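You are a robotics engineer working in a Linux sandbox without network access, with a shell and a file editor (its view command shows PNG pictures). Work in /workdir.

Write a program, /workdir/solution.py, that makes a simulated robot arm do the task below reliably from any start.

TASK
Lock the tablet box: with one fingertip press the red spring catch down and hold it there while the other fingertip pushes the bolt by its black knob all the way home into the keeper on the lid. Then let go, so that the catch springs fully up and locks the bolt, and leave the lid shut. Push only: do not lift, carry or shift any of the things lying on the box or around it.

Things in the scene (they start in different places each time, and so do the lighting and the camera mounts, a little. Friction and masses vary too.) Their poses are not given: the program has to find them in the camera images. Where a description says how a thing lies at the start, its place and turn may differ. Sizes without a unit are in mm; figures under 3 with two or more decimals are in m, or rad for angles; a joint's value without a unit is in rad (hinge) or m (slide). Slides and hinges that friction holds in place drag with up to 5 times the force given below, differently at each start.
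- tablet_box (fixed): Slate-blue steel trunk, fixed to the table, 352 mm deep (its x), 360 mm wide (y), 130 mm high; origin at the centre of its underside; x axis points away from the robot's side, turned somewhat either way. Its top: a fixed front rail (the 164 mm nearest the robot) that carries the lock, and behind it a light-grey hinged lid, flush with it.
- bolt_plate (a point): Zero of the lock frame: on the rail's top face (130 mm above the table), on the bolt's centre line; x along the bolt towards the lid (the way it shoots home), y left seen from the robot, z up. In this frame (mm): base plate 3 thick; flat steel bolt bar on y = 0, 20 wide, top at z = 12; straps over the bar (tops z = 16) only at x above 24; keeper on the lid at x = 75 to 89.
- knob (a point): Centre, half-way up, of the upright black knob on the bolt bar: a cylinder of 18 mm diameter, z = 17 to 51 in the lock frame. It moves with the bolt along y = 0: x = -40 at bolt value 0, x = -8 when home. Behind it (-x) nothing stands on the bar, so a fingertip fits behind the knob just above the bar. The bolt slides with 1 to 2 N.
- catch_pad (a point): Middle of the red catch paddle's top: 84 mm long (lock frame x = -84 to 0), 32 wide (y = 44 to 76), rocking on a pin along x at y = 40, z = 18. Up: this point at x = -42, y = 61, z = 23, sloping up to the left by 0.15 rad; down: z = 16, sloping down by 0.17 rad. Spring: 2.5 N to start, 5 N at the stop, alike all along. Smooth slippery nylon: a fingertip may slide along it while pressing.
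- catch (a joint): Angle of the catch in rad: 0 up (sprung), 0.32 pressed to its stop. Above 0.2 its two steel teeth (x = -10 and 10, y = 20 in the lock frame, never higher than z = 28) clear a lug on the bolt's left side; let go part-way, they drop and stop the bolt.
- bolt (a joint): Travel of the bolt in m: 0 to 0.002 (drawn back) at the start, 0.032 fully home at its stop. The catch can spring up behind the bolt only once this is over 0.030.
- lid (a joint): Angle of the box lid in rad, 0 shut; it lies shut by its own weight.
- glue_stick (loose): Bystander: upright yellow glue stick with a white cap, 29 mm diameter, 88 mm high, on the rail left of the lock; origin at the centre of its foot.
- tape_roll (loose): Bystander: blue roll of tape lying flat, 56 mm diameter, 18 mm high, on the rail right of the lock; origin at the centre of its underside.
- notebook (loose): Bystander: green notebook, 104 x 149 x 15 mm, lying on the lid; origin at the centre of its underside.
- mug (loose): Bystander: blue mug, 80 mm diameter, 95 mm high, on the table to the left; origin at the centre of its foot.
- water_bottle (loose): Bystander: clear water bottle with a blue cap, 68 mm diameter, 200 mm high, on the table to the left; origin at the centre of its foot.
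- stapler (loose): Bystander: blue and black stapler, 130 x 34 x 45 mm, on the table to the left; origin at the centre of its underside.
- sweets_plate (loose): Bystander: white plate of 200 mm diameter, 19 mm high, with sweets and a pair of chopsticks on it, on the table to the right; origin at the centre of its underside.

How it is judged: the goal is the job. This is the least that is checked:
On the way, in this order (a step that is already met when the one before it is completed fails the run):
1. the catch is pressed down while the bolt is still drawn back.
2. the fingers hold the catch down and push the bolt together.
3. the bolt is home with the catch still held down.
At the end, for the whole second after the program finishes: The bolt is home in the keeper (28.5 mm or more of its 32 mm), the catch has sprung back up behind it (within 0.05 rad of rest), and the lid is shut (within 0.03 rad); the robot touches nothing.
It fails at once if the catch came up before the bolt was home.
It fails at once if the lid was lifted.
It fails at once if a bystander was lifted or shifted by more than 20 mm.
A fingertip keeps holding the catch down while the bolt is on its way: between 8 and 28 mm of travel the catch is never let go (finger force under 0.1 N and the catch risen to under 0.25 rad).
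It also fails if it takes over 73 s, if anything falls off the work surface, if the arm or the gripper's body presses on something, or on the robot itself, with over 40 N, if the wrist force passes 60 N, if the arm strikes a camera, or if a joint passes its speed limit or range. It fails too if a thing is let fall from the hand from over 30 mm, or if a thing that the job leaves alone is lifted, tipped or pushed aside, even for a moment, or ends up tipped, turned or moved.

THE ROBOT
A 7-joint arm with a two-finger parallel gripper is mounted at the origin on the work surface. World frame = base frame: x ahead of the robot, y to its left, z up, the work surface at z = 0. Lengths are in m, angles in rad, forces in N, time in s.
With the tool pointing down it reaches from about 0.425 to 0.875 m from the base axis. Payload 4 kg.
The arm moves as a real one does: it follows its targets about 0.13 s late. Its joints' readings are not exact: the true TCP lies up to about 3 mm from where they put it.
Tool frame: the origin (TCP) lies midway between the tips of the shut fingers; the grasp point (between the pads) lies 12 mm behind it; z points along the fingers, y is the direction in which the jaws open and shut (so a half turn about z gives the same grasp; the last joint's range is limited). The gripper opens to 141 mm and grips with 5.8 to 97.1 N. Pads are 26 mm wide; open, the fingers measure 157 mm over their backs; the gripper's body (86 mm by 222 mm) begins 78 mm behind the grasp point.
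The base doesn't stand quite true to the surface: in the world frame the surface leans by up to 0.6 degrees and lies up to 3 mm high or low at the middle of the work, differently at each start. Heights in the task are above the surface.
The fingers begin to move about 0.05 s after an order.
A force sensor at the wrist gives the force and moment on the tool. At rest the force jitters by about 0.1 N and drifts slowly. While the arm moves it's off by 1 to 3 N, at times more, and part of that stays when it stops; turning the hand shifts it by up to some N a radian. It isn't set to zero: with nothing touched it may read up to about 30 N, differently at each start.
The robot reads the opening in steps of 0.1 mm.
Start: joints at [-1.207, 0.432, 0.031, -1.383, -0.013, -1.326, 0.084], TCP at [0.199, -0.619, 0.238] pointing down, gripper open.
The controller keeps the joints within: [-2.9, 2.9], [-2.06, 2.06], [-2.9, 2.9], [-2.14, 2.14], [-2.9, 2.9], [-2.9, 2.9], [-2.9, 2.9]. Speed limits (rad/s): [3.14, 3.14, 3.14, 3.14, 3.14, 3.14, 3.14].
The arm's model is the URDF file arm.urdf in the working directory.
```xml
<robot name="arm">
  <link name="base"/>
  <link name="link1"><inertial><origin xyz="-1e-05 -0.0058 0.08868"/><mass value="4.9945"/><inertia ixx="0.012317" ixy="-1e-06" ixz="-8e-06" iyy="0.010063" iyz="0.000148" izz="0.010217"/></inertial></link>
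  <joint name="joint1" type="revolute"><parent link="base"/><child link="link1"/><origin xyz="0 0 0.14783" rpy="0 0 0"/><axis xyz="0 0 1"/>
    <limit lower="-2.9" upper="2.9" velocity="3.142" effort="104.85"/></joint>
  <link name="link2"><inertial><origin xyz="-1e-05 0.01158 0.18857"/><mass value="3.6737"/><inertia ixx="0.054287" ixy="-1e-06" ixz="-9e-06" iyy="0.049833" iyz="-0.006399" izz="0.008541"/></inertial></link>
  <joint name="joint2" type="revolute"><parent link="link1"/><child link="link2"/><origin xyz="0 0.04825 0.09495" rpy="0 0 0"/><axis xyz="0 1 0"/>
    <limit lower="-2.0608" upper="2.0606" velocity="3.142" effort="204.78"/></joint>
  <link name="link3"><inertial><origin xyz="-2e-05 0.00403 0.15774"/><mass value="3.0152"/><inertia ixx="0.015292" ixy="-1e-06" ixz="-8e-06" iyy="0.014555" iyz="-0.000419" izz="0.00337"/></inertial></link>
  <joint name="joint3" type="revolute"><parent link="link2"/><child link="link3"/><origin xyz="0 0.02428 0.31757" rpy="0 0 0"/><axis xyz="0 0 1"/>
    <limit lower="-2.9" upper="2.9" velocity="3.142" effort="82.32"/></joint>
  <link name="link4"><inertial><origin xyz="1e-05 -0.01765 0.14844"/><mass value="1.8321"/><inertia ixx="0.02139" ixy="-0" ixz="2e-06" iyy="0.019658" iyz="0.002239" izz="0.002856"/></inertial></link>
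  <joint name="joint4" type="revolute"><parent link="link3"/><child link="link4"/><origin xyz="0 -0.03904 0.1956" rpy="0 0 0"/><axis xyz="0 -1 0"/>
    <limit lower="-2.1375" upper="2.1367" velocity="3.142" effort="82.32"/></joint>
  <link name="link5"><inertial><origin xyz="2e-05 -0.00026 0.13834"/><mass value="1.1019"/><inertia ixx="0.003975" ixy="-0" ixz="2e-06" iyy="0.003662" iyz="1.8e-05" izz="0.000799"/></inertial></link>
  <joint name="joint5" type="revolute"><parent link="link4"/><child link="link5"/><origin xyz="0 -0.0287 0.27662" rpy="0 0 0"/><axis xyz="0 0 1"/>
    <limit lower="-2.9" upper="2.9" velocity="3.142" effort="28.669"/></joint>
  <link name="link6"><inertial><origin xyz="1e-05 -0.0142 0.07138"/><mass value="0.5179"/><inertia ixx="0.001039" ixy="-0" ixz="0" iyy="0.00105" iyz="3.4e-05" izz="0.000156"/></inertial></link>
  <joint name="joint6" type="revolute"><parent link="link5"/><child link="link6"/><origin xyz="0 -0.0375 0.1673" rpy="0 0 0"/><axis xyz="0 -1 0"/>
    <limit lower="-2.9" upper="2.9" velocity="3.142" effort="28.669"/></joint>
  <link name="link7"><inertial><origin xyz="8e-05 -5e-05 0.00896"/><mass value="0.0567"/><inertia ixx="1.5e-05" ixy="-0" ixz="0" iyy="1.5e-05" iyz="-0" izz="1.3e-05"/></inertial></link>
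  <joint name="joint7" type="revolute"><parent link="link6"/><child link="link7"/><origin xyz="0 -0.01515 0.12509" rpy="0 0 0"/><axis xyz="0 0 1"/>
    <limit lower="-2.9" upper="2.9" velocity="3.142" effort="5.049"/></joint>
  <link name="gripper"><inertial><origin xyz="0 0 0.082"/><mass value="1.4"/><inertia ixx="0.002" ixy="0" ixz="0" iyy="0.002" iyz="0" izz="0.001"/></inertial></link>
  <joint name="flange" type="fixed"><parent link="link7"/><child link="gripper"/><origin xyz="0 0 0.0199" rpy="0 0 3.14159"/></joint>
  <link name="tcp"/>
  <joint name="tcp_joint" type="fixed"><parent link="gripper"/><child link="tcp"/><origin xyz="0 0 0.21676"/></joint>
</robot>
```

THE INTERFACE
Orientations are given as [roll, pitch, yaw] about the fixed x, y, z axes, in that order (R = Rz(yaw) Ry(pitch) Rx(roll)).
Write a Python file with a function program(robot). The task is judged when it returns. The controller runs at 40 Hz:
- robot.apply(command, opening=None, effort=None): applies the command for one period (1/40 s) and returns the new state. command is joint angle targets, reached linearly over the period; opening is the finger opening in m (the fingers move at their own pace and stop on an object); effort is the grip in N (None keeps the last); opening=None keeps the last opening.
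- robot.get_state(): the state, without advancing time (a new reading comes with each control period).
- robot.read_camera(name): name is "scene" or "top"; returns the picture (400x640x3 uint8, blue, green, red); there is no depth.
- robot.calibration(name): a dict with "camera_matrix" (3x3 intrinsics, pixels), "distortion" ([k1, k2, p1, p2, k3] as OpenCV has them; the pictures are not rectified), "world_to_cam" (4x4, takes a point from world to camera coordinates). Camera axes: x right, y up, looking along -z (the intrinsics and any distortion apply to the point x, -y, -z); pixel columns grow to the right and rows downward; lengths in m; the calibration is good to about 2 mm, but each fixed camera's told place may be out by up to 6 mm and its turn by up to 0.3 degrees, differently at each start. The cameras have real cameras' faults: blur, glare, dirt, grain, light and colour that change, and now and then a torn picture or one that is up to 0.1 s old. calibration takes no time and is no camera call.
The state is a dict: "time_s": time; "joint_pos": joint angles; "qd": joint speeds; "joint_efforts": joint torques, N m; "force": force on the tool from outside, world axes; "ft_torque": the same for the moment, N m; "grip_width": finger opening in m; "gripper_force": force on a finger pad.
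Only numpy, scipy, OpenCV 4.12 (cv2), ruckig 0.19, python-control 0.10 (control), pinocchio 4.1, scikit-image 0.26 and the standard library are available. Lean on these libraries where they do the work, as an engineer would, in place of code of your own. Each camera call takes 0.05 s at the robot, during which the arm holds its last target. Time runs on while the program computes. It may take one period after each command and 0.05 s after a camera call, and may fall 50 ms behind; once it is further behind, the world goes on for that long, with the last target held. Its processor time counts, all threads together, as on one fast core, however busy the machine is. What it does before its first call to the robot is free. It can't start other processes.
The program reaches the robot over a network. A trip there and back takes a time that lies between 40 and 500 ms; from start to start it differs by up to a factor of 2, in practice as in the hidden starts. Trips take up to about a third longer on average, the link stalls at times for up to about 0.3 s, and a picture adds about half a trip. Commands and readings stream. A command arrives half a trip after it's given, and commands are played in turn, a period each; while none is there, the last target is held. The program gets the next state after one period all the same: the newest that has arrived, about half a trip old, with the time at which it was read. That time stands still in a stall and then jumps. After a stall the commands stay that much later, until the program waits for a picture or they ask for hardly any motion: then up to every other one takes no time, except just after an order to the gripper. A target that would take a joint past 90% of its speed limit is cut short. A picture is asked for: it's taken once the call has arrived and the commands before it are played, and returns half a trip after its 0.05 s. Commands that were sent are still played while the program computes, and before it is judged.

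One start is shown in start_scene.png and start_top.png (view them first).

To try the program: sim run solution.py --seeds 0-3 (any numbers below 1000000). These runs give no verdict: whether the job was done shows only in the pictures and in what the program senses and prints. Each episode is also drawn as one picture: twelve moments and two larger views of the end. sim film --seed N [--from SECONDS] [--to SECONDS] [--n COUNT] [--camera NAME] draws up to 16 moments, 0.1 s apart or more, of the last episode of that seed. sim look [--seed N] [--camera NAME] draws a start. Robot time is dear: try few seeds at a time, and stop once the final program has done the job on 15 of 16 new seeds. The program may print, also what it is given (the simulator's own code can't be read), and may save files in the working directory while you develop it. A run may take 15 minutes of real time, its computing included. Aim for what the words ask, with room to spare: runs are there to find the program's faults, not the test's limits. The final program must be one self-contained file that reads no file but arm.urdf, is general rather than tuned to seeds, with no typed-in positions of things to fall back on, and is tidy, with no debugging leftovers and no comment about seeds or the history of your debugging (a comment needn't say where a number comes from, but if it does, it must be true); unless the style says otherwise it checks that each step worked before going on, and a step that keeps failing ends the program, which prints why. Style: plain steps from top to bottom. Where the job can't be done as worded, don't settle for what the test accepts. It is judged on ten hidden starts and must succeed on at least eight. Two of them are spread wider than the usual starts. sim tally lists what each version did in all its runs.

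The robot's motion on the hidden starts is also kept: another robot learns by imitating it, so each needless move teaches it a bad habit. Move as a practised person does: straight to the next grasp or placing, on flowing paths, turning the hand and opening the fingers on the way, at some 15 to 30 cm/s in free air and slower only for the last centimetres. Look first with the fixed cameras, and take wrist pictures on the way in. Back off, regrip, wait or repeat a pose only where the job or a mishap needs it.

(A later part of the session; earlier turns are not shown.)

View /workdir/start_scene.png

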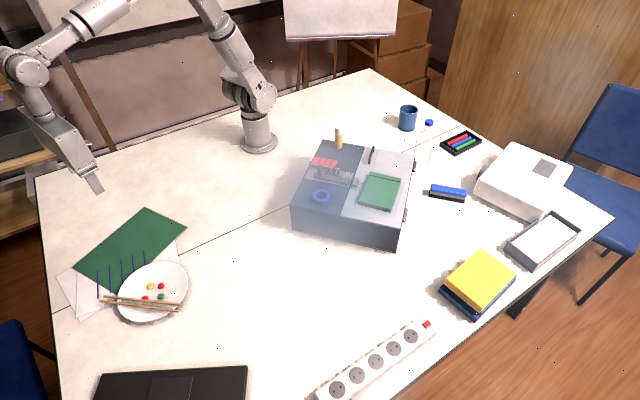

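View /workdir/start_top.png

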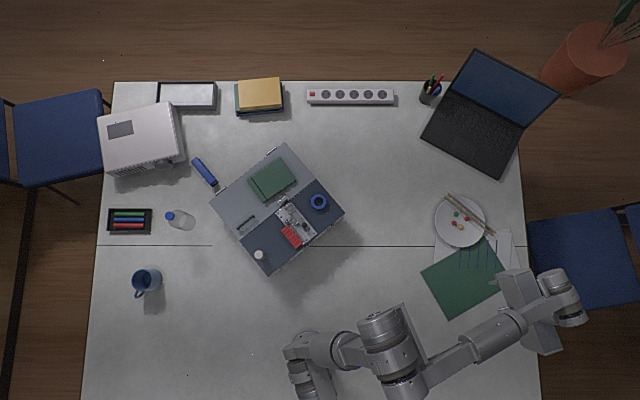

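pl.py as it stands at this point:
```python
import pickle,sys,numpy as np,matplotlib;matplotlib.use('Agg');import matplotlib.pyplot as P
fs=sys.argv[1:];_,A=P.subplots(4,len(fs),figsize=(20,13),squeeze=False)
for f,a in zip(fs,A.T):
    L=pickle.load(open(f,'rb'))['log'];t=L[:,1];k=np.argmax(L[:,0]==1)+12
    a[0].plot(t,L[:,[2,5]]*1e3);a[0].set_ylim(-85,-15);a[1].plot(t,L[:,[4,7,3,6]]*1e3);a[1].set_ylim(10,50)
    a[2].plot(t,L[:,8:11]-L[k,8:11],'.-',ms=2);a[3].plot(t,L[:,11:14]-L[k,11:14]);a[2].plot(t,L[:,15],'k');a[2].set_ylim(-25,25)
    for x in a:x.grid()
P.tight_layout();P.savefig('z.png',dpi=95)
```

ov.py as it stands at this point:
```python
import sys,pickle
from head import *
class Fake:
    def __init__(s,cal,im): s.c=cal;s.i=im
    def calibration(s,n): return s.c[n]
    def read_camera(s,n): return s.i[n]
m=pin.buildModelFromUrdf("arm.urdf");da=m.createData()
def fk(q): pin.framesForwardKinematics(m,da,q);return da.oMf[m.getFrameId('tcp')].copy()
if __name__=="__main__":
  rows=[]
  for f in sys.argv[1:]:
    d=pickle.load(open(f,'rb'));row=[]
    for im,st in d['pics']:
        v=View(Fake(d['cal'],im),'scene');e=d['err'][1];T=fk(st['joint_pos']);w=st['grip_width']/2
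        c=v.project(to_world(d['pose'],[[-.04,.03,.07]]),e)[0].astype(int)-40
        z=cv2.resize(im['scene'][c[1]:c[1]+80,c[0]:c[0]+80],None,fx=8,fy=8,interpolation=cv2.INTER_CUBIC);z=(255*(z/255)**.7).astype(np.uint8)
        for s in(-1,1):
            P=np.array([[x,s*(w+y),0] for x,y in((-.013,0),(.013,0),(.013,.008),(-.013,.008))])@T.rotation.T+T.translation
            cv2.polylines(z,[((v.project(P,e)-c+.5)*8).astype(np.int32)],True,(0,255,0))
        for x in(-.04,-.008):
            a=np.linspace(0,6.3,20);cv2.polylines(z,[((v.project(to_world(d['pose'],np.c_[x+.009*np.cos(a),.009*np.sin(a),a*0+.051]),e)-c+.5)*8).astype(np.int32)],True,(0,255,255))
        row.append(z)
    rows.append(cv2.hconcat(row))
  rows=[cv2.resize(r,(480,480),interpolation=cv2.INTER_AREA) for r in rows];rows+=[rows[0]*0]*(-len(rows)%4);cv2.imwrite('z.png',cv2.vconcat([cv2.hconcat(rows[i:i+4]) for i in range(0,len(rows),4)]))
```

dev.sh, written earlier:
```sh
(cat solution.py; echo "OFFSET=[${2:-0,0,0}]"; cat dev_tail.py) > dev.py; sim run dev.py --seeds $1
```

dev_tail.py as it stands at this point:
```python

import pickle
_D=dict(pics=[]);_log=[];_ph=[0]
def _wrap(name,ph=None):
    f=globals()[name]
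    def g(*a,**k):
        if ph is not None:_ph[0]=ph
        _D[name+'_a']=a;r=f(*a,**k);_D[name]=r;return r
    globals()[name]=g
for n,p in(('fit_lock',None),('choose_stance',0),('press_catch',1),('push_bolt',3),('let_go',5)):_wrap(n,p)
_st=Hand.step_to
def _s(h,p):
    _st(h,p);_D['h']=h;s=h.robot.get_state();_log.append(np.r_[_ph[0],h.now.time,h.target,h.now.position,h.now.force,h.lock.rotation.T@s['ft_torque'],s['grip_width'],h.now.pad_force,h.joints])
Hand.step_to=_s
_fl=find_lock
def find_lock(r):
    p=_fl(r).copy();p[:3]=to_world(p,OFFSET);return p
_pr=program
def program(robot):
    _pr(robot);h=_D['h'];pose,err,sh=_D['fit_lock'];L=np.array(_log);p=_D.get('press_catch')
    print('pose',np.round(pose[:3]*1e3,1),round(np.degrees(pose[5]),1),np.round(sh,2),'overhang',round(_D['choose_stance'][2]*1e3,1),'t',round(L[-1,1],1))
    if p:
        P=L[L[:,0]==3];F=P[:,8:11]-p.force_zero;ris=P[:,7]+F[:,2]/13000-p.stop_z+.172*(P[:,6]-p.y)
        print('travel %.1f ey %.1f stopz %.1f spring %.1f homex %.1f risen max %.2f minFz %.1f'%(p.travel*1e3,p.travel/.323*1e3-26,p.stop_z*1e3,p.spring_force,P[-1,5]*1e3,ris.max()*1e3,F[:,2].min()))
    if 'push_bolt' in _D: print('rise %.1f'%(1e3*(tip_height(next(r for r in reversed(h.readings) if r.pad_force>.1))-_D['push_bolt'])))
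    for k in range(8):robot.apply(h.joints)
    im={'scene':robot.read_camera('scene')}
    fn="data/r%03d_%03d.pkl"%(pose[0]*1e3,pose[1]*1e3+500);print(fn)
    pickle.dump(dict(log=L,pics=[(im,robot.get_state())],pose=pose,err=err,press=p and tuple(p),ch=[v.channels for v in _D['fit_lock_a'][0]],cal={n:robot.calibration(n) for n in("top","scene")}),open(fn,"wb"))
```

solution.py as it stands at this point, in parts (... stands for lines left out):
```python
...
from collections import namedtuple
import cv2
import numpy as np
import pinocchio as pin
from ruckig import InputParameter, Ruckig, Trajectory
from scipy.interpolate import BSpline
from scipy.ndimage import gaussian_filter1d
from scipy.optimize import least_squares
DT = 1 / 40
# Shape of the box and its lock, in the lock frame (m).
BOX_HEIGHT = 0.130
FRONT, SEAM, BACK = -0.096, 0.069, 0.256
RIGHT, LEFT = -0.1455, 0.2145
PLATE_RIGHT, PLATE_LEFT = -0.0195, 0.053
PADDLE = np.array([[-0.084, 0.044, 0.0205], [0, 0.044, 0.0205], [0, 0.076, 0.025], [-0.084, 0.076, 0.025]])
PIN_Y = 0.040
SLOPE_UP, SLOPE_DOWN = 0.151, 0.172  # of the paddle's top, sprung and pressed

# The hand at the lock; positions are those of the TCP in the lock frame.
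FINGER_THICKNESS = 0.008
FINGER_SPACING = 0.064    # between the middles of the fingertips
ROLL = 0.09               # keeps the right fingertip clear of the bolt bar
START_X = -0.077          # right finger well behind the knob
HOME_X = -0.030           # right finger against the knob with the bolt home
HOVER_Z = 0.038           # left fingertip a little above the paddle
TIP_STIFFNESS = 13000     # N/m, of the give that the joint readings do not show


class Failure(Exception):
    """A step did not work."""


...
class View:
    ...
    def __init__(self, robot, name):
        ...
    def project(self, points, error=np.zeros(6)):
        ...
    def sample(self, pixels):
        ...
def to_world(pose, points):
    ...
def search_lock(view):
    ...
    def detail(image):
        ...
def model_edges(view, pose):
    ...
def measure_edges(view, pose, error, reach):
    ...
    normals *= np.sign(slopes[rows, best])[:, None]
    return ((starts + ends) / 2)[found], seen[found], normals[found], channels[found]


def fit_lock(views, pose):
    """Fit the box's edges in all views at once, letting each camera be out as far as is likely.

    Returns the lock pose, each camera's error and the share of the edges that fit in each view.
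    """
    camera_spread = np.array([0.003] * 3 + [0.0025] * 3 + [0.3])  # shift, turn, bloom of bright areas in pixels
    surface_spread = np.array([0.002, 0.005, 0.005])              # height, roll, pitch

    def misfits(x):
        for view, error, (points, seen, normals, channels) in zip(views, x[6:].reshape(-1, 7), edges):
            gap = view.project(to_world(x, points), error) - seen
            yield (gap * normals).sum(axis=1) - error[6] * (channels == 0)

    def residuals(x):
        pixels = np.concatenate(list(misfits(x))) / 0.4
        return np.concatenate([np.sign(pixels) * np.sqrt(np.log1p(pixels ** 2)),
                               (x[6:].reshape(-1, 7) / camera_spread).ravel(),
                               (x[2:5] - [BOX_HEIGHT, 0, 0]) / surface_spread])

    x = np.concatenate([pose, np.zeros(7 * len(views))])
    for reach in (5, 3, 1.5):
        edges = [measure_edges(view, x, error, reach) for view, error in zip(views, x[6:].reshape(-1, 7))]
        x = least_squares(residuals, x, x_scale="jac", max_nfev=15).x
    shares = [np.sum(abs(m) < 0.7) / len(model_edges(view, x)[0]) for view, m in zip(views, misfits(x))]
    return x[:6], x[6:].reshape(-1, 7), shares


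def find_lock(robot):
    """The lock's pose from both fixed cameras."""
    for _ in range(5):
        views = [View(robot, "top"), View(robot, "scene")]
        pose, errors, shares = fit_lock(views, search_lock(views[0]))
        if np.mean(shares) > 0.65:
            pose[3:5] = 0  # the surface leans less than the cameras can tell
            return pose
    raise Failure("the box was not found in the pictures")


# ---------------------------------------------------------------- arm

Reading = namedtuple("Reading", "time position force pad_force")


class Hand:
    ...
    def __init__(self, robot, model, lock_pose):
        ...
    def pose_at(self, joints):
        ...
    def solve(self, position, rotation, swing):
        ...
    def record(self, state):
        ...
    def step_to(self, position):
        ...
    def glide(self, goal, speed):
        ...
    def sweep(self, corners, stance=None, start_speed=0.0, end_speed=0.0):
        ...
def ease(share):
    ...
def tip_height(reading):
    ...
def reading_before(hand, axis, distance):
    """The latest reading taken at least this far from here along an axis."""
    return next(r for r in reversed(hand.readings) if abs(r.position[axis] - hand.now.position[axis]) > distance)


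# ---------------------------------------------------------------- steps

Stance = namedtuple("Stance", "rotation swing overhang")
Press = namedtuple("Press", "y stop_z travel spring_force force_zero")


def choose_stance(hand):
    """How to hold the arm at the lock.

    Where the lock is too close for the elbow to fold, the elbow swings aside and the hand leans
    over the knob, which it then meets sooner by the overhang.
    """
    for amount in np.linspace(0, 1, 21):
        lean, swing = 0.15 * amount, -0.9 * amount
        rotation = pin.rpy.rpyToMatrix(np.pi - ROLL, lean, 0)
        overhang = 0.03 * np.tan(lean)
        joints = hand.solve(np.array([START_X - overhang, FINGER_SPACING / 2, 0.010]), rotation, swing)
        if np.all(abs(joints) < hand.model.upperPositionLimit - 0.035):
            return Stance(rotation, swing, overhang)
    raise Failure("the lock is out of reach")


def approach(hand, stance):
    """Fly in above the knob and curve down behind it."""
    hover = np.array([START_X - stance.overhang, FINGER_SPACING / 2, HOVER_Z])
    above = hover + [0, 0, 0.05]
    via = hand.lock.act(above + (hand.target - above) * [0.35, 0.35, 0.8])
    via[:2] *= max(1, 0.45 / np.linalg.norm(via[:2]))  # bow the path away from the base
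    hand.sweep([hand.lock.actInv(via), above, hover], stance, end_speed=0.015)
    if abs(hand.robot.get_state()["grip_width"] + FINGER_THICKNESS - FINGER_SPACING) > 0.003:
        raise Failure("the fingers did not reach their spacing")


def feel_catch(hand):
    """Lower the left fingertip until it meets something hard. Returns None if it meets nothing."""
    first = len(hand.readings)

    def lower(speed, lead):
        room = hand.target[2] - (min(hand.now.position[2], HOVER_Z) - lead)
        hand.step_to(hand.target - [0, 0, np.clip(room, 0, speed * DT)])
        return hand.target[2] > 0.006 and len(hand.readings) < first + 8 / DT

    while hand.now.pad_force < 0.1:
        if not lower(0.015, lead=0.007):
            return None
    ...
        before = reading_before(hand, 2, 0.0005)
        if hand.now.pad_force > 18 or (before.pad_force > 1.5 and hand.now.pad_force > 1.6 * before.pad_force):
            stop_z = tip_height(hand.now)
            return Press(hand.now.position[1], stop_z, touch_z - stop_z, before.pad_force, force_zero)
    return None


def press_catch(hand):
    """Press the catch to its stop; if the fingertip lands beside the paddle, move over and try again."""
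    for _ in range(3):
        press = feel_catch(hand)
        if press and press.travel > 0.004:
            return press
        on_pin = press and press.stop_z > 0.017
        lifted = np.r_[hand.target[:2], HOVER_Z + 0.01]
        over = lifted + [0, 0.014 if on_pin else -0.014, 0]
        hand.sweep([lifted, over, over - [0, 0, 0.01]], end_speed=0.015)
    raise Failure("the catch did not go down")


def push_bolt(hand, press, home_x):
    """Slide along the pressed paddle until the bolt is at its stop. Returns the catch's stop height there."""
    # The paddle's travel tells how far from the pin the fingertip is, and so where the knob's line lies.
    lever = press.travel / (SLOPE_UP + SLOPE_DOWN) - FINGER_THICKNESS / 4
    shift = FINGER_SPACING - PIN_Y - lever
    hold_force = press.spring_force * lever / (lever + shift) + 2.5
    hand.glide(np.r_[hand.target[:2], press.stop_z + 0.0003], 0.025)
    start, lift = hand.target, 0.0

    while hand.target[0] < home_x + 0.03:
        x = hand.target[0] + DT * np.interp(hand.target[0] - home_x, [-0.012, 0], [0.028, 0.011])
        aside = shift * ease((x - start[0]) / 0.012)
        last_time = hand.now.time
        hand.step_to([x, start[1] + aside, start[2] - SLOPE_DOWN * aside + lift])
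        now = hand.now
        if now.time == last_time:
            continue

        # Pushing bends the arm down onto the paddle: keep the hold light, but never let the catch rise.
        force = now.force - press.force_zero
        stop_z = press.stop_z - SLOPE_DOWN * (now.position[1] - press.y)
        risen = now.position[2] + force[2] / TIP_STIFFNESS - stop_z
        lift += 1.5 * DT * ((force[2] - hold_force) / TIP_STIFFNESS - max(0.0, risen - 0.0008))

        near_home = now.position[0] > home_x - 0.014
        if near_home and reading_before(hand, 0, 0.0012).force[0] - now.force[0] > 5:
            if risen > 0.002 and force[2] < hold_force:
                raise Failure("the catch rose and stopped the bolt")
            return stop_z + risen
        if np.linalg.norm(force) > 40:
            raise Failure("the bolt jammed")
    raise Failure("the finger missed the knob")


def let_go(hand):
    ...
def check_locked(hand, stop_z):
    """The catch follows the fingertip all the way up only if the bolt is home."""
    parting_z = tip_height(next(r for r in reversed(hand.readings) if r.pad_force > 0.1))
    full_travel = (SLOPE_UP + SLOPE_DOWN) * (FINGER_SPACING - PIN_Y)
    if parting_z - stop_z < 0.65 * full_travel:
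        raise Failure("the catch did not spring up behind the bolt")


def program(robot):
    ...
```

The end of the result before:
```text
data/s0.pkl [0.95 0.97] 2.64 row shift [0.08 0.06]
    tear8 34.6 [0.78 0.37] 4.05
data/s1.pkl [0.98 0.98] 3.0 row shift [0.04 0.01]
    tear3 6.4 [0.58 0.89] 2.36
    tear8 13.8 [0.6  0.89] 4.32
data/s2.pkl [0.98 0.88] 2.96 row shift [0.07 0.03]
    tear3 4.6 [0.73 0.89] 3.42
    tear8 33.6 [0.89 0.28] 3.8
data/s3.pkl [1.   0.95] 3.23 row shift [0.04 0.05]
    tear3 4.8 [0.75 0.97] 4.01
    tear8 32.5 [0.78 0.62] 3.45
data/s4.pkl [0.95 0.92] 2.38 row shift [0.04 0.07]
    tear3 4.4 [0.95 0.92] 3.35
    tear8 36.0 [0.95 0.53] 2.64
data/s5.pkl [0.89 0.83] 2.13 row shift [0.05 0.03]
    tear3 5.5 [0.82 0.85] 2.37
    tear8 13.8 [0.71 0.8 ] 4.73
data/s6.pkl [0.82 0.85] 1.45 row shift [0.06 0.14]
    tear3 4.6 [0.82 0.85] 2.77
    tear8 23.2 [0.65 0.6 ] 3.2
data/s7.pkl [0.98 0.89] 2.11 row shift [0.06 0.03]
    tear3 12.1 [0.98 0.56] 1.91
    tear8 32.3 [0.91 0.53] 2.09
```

```bash
cd /workdir; python3 - <<'E'
s=open('solution.py').read()
def rep(a,b):
    global s
    assert s.count(a)==1,a
    s=s.replace(a,b)
a=s.index('def find_lock');b=s.index('    raise Failure("the box was not')
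s=s[:a]+'''def find_lock(robot):
    """The lock's pose from both fixed cameras. A poor fit counts only if new pictures bear it out."""
    previous = np.full(2, np.inf)
    for _ in range(6):
        views = [View(robot, "top"), View(robot, "scene")]
        pose, shares = fit_lock(views, search_lock(views[0]))
        if min(shares) > 0.75 or (max(shares) > 0.6 and np.linalg.norm(pose[:2] - previous) < 0.002):
            pose[3:5] = 0  # the surface leans less than the cameras can tell
            return pose
        previous = pose[:2]
'''+s[b:]
rep("return x[:6], x[6:].reshape(-1, 7), shares","return x[:6], shares")
rep("the lock pose, each camera's error and the share","the lock pose and the share")
rep("(5, 3, 1.5)","(7, 4, 2.5, 1.5)")
rep("HOME_X = -0.030 ","START_Y = 0.029           # left fingertip over the middle of the paddle\nHOME_X = -0.028 ")
s=s.replace("overhang, FINGER_SPACING / 2,","overhang, START_Y,")
rep("0.65 * full_travel","0.6 * full_travel")
rep("home_x - 0.014","home_x - 0.015")
open('solution.py','w').write(s)
s=open('dev_tail.py').read()
rep("pose,err,sh=_D['fit_lock']","pose,sh=_D['fit_lock'];err=_D['least_squares'].x[6:].reshape(2,7)")
rep("(('fit_lock',None),","(('fit_lock',None),('least_squares',None),")
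open('dev_tail.py','w').write(s)
E
OMP_NUM_THREADS=1 python3 stress.py; mv data/r*.pkl old; sh dev.sh 7 0.009,-0.010,0;  sh dev.sh 4 -0.008,0.020,0; sh dev.sh 6 0,-0.018,0; python3 pl.py data/r*.pkl;cp z.png z2.png; python3 ov.py data/r*.pkl
```

View /workdir/z2.png

View /workdir/z.png

```text
data/s0.pkl [0.95 0.97] 2.64 row shift [0.08 0.06]
    tear8 20.4 [0.78 0.65] 4.59
data/s1.pkl [0.98 0.98] 3.0 row shift [0.04 0.01]
    tear3 6.4 [0.58 0.89] 2.36
    tear8 13.8 [0.58 0.91] 4.33
data/s2.pkl [0.96 0.89] 2.87 row shift [0.07 0.03]
    tear3 4.7 [0.73 0.89] 3.39
    tear8 12.4 [0.82 0.89] 6.05
data/s3.pkl [1.   0.95] 3.23 row shift [0.04 0.05]
    tear3 4.8 [0.75 0.97] 4.01
    tear8 26.5 [0.78 0.54] 4.06
data/s4.pkl [0.95 0.92] 2.38 row shift [0.04 0.07]
    tear3 4.4 [0.95 0.92] 3.35
    tear8 36.0 [0.95 0.55] 2.65
data/s5.pkl [0.89 0.83] 2.13 row shift [0.05 0.03]
    tear3 5.5 [0.82 0.84] 2.35
    tear8 14.0 [0.71 0.8 ] 4.67
data/s6.pkl [0.82 0.85] 1.45 row shift [0.06 0.14]
    tear3 4.6 [0.82 0.85] 2.77
    tear8 23.2 [0.67 0.57] 3.12
data/s7.pkl [0.98 0.89] 2.11 row shift [0.06 0.03]
    tear3 4.4 [0.98 0.89] 3.5
    tear8 32.3 [0.91 0.53] 2.08
seed 7: ran (12.38 s, 0.26 s of it while the program computed)
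  peaks (forces smoothed over 0.04 s; joint_speed as a share of its limit): {'wrist_N': 29.13, 'joint_speed': 0.24}
  printed:
    The box is locked.
    pose [495.9  -8.5 128.3] -3.9 [0.98 0.89] overhang 0.0 t 10.3
    travel 5.3 ey -9.6 stopz 22.5 spring 7.8 homex -34.4 risen max 0.89 minFz 9.7
    rise 6.9
    data/r495_491.pkl
seed 7 drawn, picture: /workdir/pics/film_18_7.png
1 run
seed 4: ran (17.52 s, 0.23 s of it while the program computed)
  peaks (forces smoothed over 0.04 s; joint_speed as a share of its limit): {'wrist_N': 28.88, 'joint_speed': 0.26}
  printed:
    The box is locked.
    pose [494.1  16.2 128.1] 0.0 [0.95 0.92] overhang 0.0 t 15.5
    travel 10.7 ey 7.3 stopz 21.9 spring 3.6 homex -16.2 risen max 0.65 minFz 6.6
    rise 6.8
    data/r494_516.pkl
seed 4 drawn, picture: /workdir/pics/film_19_4.png
1 run
seed 6: ran (15.11 s, 0.25 s of it while the program computed)
  peaks (forces smoothed over 0.04 s; joint_speed as a share of its limit): {'wrist_N': 34.05, 'joint_speed': 0.24}
  printed:
    The box is locked.
    pose [486.2  40.2 128.2] -16.0 [0.82 0.85] overhang 0.0 t 13.1
    travel 6.8 ey -4.9 stopz 23.8 spring 6.3 homex -25.8 risen max 0.43 minFz 10.1
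    rise 6.6
    data/r486_540.pkl
seed 6 drawn, picture: /workdir/pics/film_20_6.png
1 run
```

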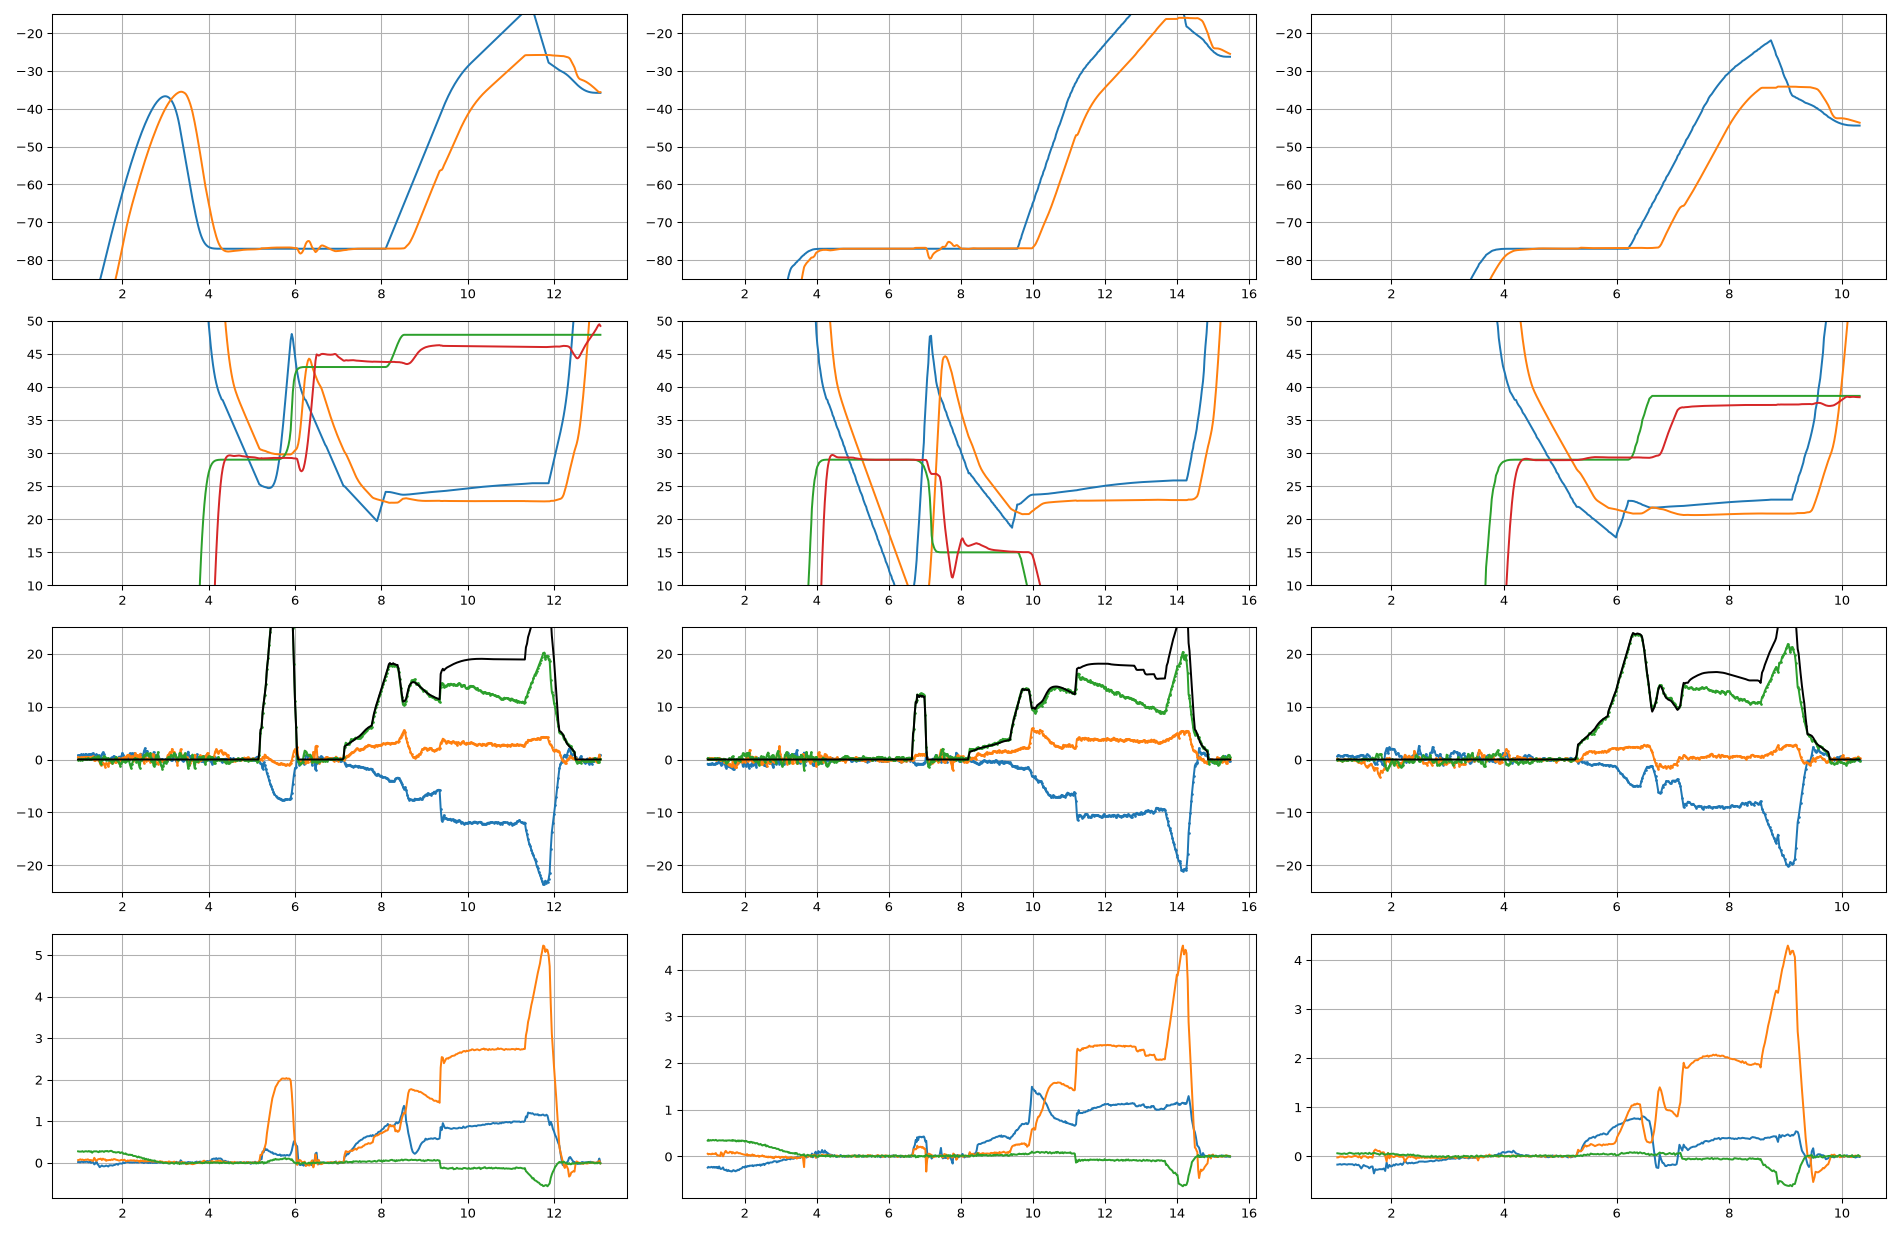

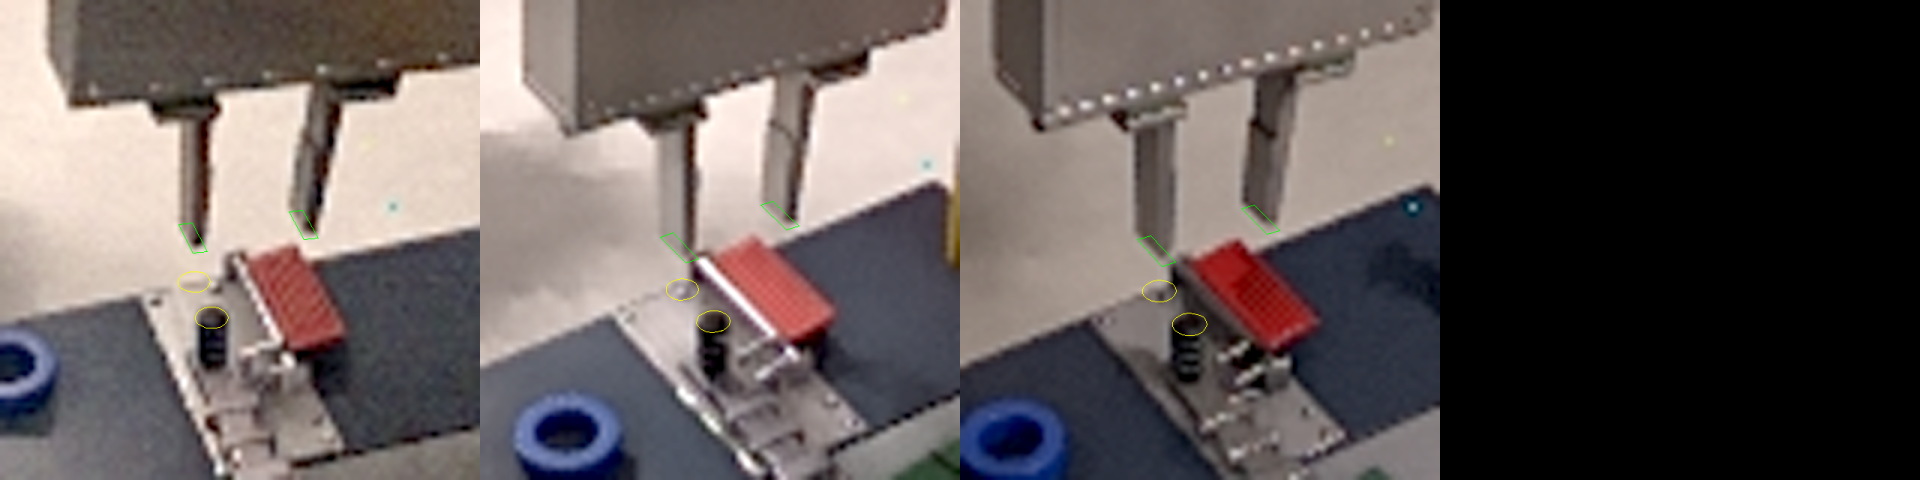

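```bash
cd /workdir; python3 - <<'E'
s=open('solution.py').read()
def rep(a,b):
    global s
    assert s.count(a)==1,a
    s=s.replace(a,b)
a=s.index('    touch_z = ');b=s.index('def press_catch')
s=s[:a]+'''    touched_z, free_z = tip_height(hand.now), tip_height(hand.readings[-2])
    force_zero = np.mean([r.force for r in hand.readings[-11:-1]], axis=0)

    while lower(0.007, lead=0.0055):
        now, before = hand.now, reading_before(hand, 2, 0.0005)
        on_spring = before.position[2] < touched_z - 0.001
        stiffness = (now.pad_force - before.pad_force) / (before.position[2] - now.position[2])
        if now.pad_force > 18 or (on_spring and stiffness > before.pad_force / 0.001):
            # First touch lay between two readings; the spring's force tells where, should they be far apart.
            stop_z = tip_height(now)
            by_force = ROCK * (SPRING_MOMENT / max(before.pad_force, 1) + FINGER_THICKNESS / 2)
            travel = np.clip(by_force, touched_z - stop_z, free_z - stop_z)
            return Press(now.position[1], stop_z, travel, force_zero)
    return None


'''+s[b:]
rep("travel spring_force force_zero","travel force_zero")
s=s.replace("(SLOPE_UP + SLOPE_DOWN)","ROCK")
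rep("SLOPE_UP, SLOPE_DOWN = 0.151, 0.172  # of the paddle's top, sprung and pressed\n","""SLOPE_DOWN = np.tan(0.17)         # of the pressed paddle
ROCK = np.tan(0.15) + SLOPE_DOWN  # the paddle's travel per distance from its pin
SPRING_MOMENT = 5 * 0.021         # N m, at the stop
""")
rep("    hold_force = press.spring_force * lever / (lever + shift) + 2.5\n","")
s=s.replace("hold_force","HOLD_FORCE")
rep("TIP_STIFFNESS = 13000","HOLD_FORCE = 7.5          # N, keeps the catch lightly on its stop\nTIP_STIFFNESS = 13000")
rep("        if near_home and reading","        standing = abs(now.position[0] - hand.readings[-5].position[0]) < 0.0005\n        if near_home and standing and reading")
rep("    parting_z = tip_height(next(r for r in reversed(hand.readings) if r.pad_force > 0.1))\n","""    last_touch = max(k for k, reading in enumerate(hand.readings[:-1]) if reading.pad_force > 0.1)
    parting_z = tip_height(hand.readings[last_touch + 1])
""")
rep("0.6 * full_travel","0.75 * full_travel")
rep("    def lower(speed, lead):\n",'    def lower(speed, lead):\n        """One step down, at most lead ahead of the late readings. False once there is no point going on."""\n')
rep("        raise Failure(\"the catch did not spring up behind the bolt\")\n","        raise Failure(\"the catch did not spring up behind the bolt\")\n")
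open('solution.py','w').write(s)
import pickle,glob,numpy as np
for f in glob.glob('old/*.pkl')+glob.glob('data/r*.pkl'):
    t=pickle.load(open(f,'rb'))['log'][:,1];d=np.diff(t);print(f,d[d>.07].round(2),end='; ')
E
sed -n '1,45p;150,400p' solution.py; mv data/r*.pkl old; sh dev.sh 1000-1003 | grep -v drawn
```

```text
old/r457_374.pkl []; old/r472_541.pkl []; old/r566_559.pkl []; old/r486_540.pkl []; old/r502_463.pkl []; old/r494_516.pkl []; old/r477_436.pkl []; data/r486_540.pkl []; data/r494_516.pkl []; data/r495_491.pkl []; """Lock the tablet box: the left fingertip holds the catch down, the right one pushes the bolt home."""
from collections import namedtuple

import cv2
import numpy as np
import pinocchio as pin
from ruckig import InputParameter, Ruckig, Trajectory
from scipy.interpolate import BSpline
from scipy.ndimage import gaussian_filter1d
from scipy.optimize import least_squares

DT = 1 / 40

# Shape of the box and its lock, in the lock frame (m).
BOX_HEIGHT = 0.130
FRONT, SEAM, BACK = -0.096, 0.069, 0.256
RIGHT, LEFT = -0.1455, 0.2145
PLATE_RIGHT, PLATE_LEFT = -0.0195, 0.053
PADDLE = np.array([[-0.084, 0.044, 0.0205], [0, 0.044, 0.0205], [0, 0.076, 0.025], [-0.084, 0.076, 0.025]])
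PIN_Y = 0.040
SLOPE_DOWN = np.tan(0.17)         # of the pressed paddle
ROCK = np.tan(0.15) + SLOPE_DOWN  # the paddle's travel per distance from its pin
SPRING_MOMENT = 5 * 0.021         # N m, at the stop

# The hand at the lock; positions are those of the TCP in the lock frame.
FINGER_THICKNESS = 0.008
FINGER_SPACING = 0.064    # between the middles of the fingertips
ROLL = 0.09               # keeps the right fingertip clear of the bolt bar
START_X = -0.077          # right finger well behind the knob
START_Y = 0.029           # left fingertip over the middle of the paddle
HOME_X = -0.028           # right finger against the knob with the bolt home
HOVER_Z = 0.038           # left fingertip a little above the paddle
HOLD_FORCE = 7.5          # N, keeps the catch lightly on its stop
TIP_STIFFNESS = 13000     # N/m, of the give that the joint readings do not show


class Failure(Exception):
    """A step did not work."""


# ---------------------------------------------------------------- vision

class View:
    """One picture, as brightness and redness, with its camera's calibration."""

            yield (gap * normals).sum(axis=1) - error[6] * (channels == 0)

    def residuals(x):
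        pixels = np.concatenate(list(misfits(x))) / 0.4
        return np.concatenate([np.sign(pixels) * np.sqrt(np.log1p(pixels ** 2)),
                               (x[6:].reshape(-1, 7) / camera_spread).ravel(),
                               (x[2:5] - [BOX_HEIGHT, 0, 0]) / surface_spread])

    x = np.concatenate([pose, np.zeros(7 * len(views))])
    for reach in (7, 4, 2.5, 1.5):
        edges = [measure_edges(view, x, error, reach) for view, error in zip(views, x[6:].reshape(-1, 7))]
        x = least_squares(residuals, x, x_scale="jac", max_nfev=15).x
    shares = [np.sum(abs(m) < 0.7) / len(model_edges(view, x)[0]) for view, m in zip(views, misfits(x))]
    return x[:6], shares


def find_lock(robot):
    """The lock's pose from both fixed cameras. A poor fit counts only if new pictures bear it out."""
    previous = np.full(2, np.inf)
    for _ in range(6):
        views = [View(robot, "top"), View(robot, "scene")]
        pose, shares = fit_lock(views, search_lock(views[0]))
        if min(shares) > 0.75 or (max(shares) > 0.6 and np.linalg.norm(pose[:2] - previous) < 0.002):
            pose[3:5] = 0  # the surface leans less than the cameras can tell
            return pose
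        previous = pose[:2]
    raise Failure("the box was not found in the pictures")


# ---------------------------------------------------------------- arm

Reading = namedtuple("Reading", "time position force pad_force")


class Hand:
    """Moves the TCP in the lock frame and keeps what the robot senses, in that frame."""

    def __init__(self, robot, model, lock_pose):
        self.robot, self.model, self.data = robot, model, model.createData()
        self.tcp = model.getFrameId("tcp")
        self.lock = pin.SE3(pin.rpy.rpyToMatrix(*lock_pose[3:]), lock_pose[:3])
        state = robot.get_state()
        self.joints = np.array(state["joint_pos"])
        start = self.pose_at(self.joints)
        self.target, self.rotation = start.translation.copy(), start.rotation.copy()
        self.swing = self.joints[2]
        self.readings = []
        self.record(state)

    def pose_at(self, joints):
        pin.framesForwardKinematics(self.model, self.data, joints)
        return self.lock.actInv(self.data.oMf[self.tcp])

    def solve(self, position, rotation, swing):
        """Joint angles for a pose, near the present ones; swing is joint 3, which moves the elbow aside."""
        joints, free = self.joints.copy(), [0, 1, 3, 4, 5, 6]
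        joints[2] = swing
        for _ in range(100):
            error = pin.log6(self.pose_at(joints).actInv(pin.SE3(rotation, position))).vector
            if abs(error).max() < 1e-6:
                return joints
            jacobian = pin.computeFrameJacobian(self.model, self.data, joints, self.tcp)
            change = np.linalg.solve(jacobian[:, free], error)
            joints[free] += change / max(1, abs(change).max() / 0.2)
        raise Failure("the lock is out of reach")

    def record(self, state):
        position = self.pose_at(np.array(state["joint_pos"])).translation.copy()
        force = self.lock.rotation.T @ state["force"]
        self.now = Reading(state["time_s"], position, force, 2 * state["gripper_force"])  # sum of both pads
        self.readings.append(self.now)

    def step_to(self, position):
        self.target = np.array(position)
        self.joints = self.solve(self.target, self.rotation, self.swing)
        self.record(self.robot.apply(self.joints, opening=FINGER_SPACING - FINGER_THICKNESS))

    def glide(self, goal, speed):
        """A short, slow, straight move."""
        count = int(np.linalg.norm(goal - self.target) / (speed * DT)) + 1
        for position in np.linspace(self.target, goal, count + 1)[1:]:
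            self.step_to(position)

    def sweep(self, corners, stance=None, start_speed=0.0, end_speed=0.0):
        """A flowing move that rounds the corners, is slower up and down, and takes the stance on the way."""
        corners = [self.target, *corners]
        knots = np.r_[0, 0, np.linspace(0, 1, len(corners) - 1), 1, 1]
        path = BSpline(knots, corners, 2)(np.linspace(0, 1, 500))
        stretch = 2.0
        distance = np.r_[0, np.cumsum(np.linalg.norm(np.diff(path, axis=0) * [1, 1, stretch], axis=1))]
        request, timing = InputParameter(1), Trajectory(1)
        request.current_velocity, request.target_velocity = [stretch * start_speed], [stretch * end_speed]
        request.target_position = [distance[-1]]
        request.max_velocity, request.max_acceleration, request.max_jerk = [0.29], [0.6], [3.0]
        Ruckig(1).calculate(request, timing)
        rotation, swing = self.rotation, self.swing
        for time in np.arange(DT, timing.duration + DT, DT):
            covered = timing.at_time(min(time, timing.duration))[0][0]
            if stance:
                share = ease(covered / (0.85 * distance[-1]))
                self.rotation = rotation @ pin.exp3(share * pin.log3(rotation.T @ stance.rotation))
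                self.swing = swing + share * (stance.swing - swing)
            self.step_to([np.interp(covered, distance, axis) for axis in path.T])


def ease(share):
    share = np.clip(share, 0, 1)
    return share * share * (3 - 2 * share)


def tip_height(reading):
    """TCP height with the give under the fingertip's load taken out."""
    return reading.position[2] + reading.pad_force / TIP_STIFFNESS


def reading_before(hand, axis, distance):
    """The latest reading taken at least this far from here along an axis."""
    return next(r for r in reversed(hand.readings) if abs(r.position[axis] - hand.now.position[axis]) > distance)


# ---------------------------------------------------------------- steps

Stance = namedtuple("Stance", "rotation swing overhang")
Press = namedtuple("Press", "y stop_z travel force_zero")


def choose_stance(hand):
    """How to hold the arm at the lock.

    Where the lock is too close for the elbow to fold, the elbow swings aside and the hand leans
    over the knob, which it then meets sooner by the overhang.
    """
    for amount in np.linspace(0, 1, 21):
        lean, swing = 0.15 * amount, -0.9 * amount
        rotation = pin.rpy.rpyToMatrix(np.pi - ROLL, lean, 0)
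        overhang = 0.03 * np.tan(lean)
        joints = hand.solve(np.array([START_X - overhang, START_Y, 0.010]), rotation, swing)
        if np.all(abs(joints) < hand.model.upperPositionLimit - 0.035):
            return Stance(rotation, swing, overhang)
    raise Failure("the lock is out of reach")


def approach(hand, stance):
    """Fly in above the knob and curve down behind it."""
    hover = np.array([START_X - stance.overhang, START_Y, HOVER_Z])
    above = hover + [0, 0, 0.05]
    via = hand.lock.act(above + (hand.target - above) * [0.35, 0.35, 0.8])
    via[:2] *= max(1, 0.45 / np.linalg.norm(via[:2]))  # bow the path away from the base
    hand.sweep([hand.lock.actInv(via), above, hover], stance, end_speed=0.015)
    if abs(hand.robot.get_state()["grip_width"] + FINGER_THICKNESS - FINGER_SPACING) > 0.003:
        raise Failure("the fingers did not reach their spacing")


def feel_catch(hand):
    """Lower the left fingertip until it meets something hard. Returns None if it meets nothing."""
    first = len(hand.readings)

    def lower(speed, lead):
        """One step down, at most lead ahead of the late readings. False once there is no point going on."""
        room = hand.target[2] - (min(hand.now.position[2], HOVER_Z) - lead)
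        hand.step_to(hand.target - [0, 0, np.clip(room, 0, speed * DT)])
        return hand.target[2] > 0.006 and len(hand.readings) < first + 8 / DT

    while hand.now.pad_force < 0.1:
        if not lower(0.015, lead=0.007):
            return None
    touched_z, free_z = tip_height(hand.now), tip_height(hand.readings[-2])
    force_zero = np.mean([r.force for r in hand.readings[-11:-1]], axis=0)

    while lower(0.007, lead=0.0055):
        now, before = hand.now, reading_before(hand, 2, 0.0005)
        on_spring = before.position[2] < touched_z - 0.001
        stiffness = (now.pad_force - before.pad_force) / (before.position[2] - now.position[2])
        if now.pad_force > 18 or (on_spring and stiffness > before.pad_force / 0.001):
            # First touch lay between two readings; the spring's force tells where, should they be far apart.
            stop_z = tip_height(now)
            by_force = ROCK * (SPRING_MOMENT / max(before.pad_force, 1) + FINGER_THICKNESS / 2)
            travel = np.clip(by_force, touched_z - stop_z, free_z - stop_z)
            return Press(now.position[1], stop_z, travel, force_zero)
    return None


def press_catch(hand):
    """Press the catch to its stop; if the fingertip lands beside the paddle, move over and try again."""
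    for _ in range(3):
        press = feel_catch(hand)
        if press and press.travel > 0.004:
            return press
        on_pin = press and press.stop_z > 0.017
        lifted = np.r_[hand.target[:2], HOVER_Z + 0.01]
        over = lifted + [0, 0.014 if on_pin else -0.014, 0]
        hand.sweep([lifted, over, over - [0, 0, 0.01]], end_speed=0.015)
    raise Failure("the catch did not go down")


def push_bolt(hand, press, home_x):
    """Slide along the pressed paddle until the bolt is at its stop. Returns the catch's stop height there."""
    # The paddle's travel tells how far from the pin the fingertip is, and so where the knob's line lies.
    lever = press.travel / ROCK - FINGER_THICKNESS / 4
    shift = FINGER_SPACING - PIN_Y - lever
    hand.glide(np.r_[hand.target[:2], press.stop_z + 0.0003], 0.025)
    start, lift = hand.target, 0.0

    while hand.target[0] < home_x + 0.03:
        x = hand.target[0] + DT * np.interp(hand.target[0] - home_x, [-0.012, 0], [0.028, 0.011])
        aside = shift * ease((x - start[0]) / 0.012)
        last_time = hand.now.time
        hand.step_to([x, start[1] + aside, start[2] - SLOPE_DOWN * aside + lift])
        now = hand.now
        if now.time == last_time:
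            continue

        # Pushing bends the arm down onto the paddle: keep the hold light, but never let the catch rise.
        force = now.force - press.force_zero
        stop_z = press.stop_z - SLOPE_DOWN * (now.position[1] - press.y)
        risen = now.position[2] + force[2] / TIP_STIFFNESS - stop_z
        lift += 1.5 * DT * ((force[2] - HOLD_FORCE) / TIP_STIFFNESS - max(0.0, risen - 0.0008))

        near_home = now.position[0] > home_x - 0.015
        standing = abs(now.position[0] - hand.readings[-5].position[0]) < 0.0005
        if near_home and standing and reading_before(hand, 0, 0.0012).force[0] - now.force[0] > 5:
            if risen > 0.002 and force[2] < HOLD_FORCE:
                raise Failure("the catch rose and stopped the bolt")
            return stop_z + risen
        if np.linalg.norm(force) > 40:
            raise Failure("the bolt jammed")
    raise Failure("the finger missed the knob")


def let_go(hand):
    """Take the load off the knob, let the catch follow the fingertip up, and rise clear."""
    hand.glide(np.r_[hand.now.position[0] - 0.002, hand.target[1:]], 0.04)
    hand.glide(hand.target + [-0.002, 0, 0.007], 0.03)
    hand.sweep([hand.target + [-0.004, 0, 0.02], hand.target + [-0.006, 0, 0.05]], start_speed=0.03)


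def check_locked(hand, stop_z):
    """The catch follows the fingertip all the way up only if the bolt is home."""
    last_touch = max(k for k, reading in enumerate(hand.readings[:-1]) if reading.pad_force > 0.1)
    parting_z = tip_height(hand.readings[last_touch + 1])
    full_travel = ROCK * (FINGER_SPACING - PIN_Y)
    if parting_z - stop_z < 0.75 * full_travel:
        raise Failure("the catch did not spring up behind the bolt")


def program(robot):
    cv2.setNumThreads(1)
    model = pin.buildModelFromUrdf("arm.urdf")
    try:
        hand = Hand(robot, model, find_lock(robot))
        stance = choose_stance(hand)
seed 1000: stopped at 11.73 s: the program stopped with an error, or used up its computing time (11.73 s, 0.27 s of it while the program computed)
  peaks (forces smoothed over 0.04 s; joint_speed as a share of its limit): {'wrist_N': 25.75, 'joint_speed': 0.23}
  printed:
    Traceback (most recent call last):
      File "/workdir/dev.py", line 435, in program
        print('travel %.1f ey %.1f stopz %.1f spring %.1f homex %.1f risen max %.2f minFz %.1f'%(p.travel*1e3,p.travel/.323*1e3-26,p.stop_z*1e3,p.spring_force,P[-1,5]*1e3,ris.max()*1e3,F[:,2].min()))
                                                                                                                                                ^^^^^^^^^^^^^^
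    AttributeError: 'Press' object has no attribute 'spring_force'
    The box is locked.
    pose [519.7  59.6 127.6] -33.4 [0.91 0.97] overhang 0.0 t 11.7
seed 1001: stopped at 10.67 s: the program stopped with an error, or used up its computing time (10.67 s, 0.32 s of it while the program computed)
  peaks (forces smoothed over 0.04 s; joint_speed as a share of its limit): {'wrist_N': 22.79, 'joint_speed': 0.23}
  printed:
    Traceback (most recent call last):
      File "/workdir/dev.py", line 435, in program
        print('travel %.1f ey %.1f stopz %.1f spring %.1f homex %.1f risen max %.2f minFz %.1f'%(p.travel*1e3,p.travel/.323*1e3-26,p.stop_z*1e3,p.spring_force,P[-1,5]*1e3,ris.max()*1e3,F[:,2].min()))
                                                                                                                                                ^^^^^^^^^^^^^^
    AttributeError: 'Press' object has no attribute 'spring_force'
    The box is locked.
    pose [ 487.2 -194.2  126.4] 12.1 [0.93 0.87] overhang 0.0 t 10.6
seed 1002: stopped at 11.29 s: the program stopped with an error, or used up its computing time (11.29 s, 0.29 s of it while the program computed)
  peaks (forces smoothed over 0.04 s; joint_speed as a share of its limit): {'wrist_N': 29.24, 'joint_speed': 0.25}
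  printed:
    Traceback (most recent call last):
      File "/workdir/dev.py", line 435, in program
        print('travel %.1f ey %.1f stopz %.1f spring %.1f homex %.1f risen max %.2f minFz %.1f'%(p.travel*1e3,p.travel/.323*1e3-26,p.stop_z*1e3,p.spring_force,P[-1,5]*1e3,ris.max()*1e3,F[:,2].min()))
                                                                                                                                                ^^^^^^^^^^^^^^
    AttributeError: 'Press' object has no attribute 'spring_force'
    The box is locked.
    pose [486.9 -47.8 128.2] -4.6 [0.98 0.95] overhang 0.0 t 11.2
seed 1003: stopped at 11.34 s: the program stopped with an error, or used up its computing time (11.34 s, 0.25 s of it while the program computed)
  peaks (forces smoothed over 0.04 s; joint_speed as a share of its limit): {'wrist_N': 31.02, 'joint_speed': 0.27}
  printed:
    Traceback (most recent call last):
      File "/workdir/dev.py", line 435, in program
        print('travel %.1f ey %.1f stopz %.1f spring %.1f homex %.1f risen max %.2f minFz %.1f'%(p.travel*1e3,p.travel/.323*1e3-26,p.stop_z*1e3,p.spring_force,P[-1,5]*1e3,ris.max()*1e3,F[:,2].min()))
                                                                                                                                                ^^^^^^^^^^^^^^
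    AttributeError: 'Press' object has no attribute 'spring_force'
    The box is locked.
    pose [ 464.7 -131.4  127.4] -6.6 [0.95 0.92] overhang 0.7 t 11.2
4 run
```

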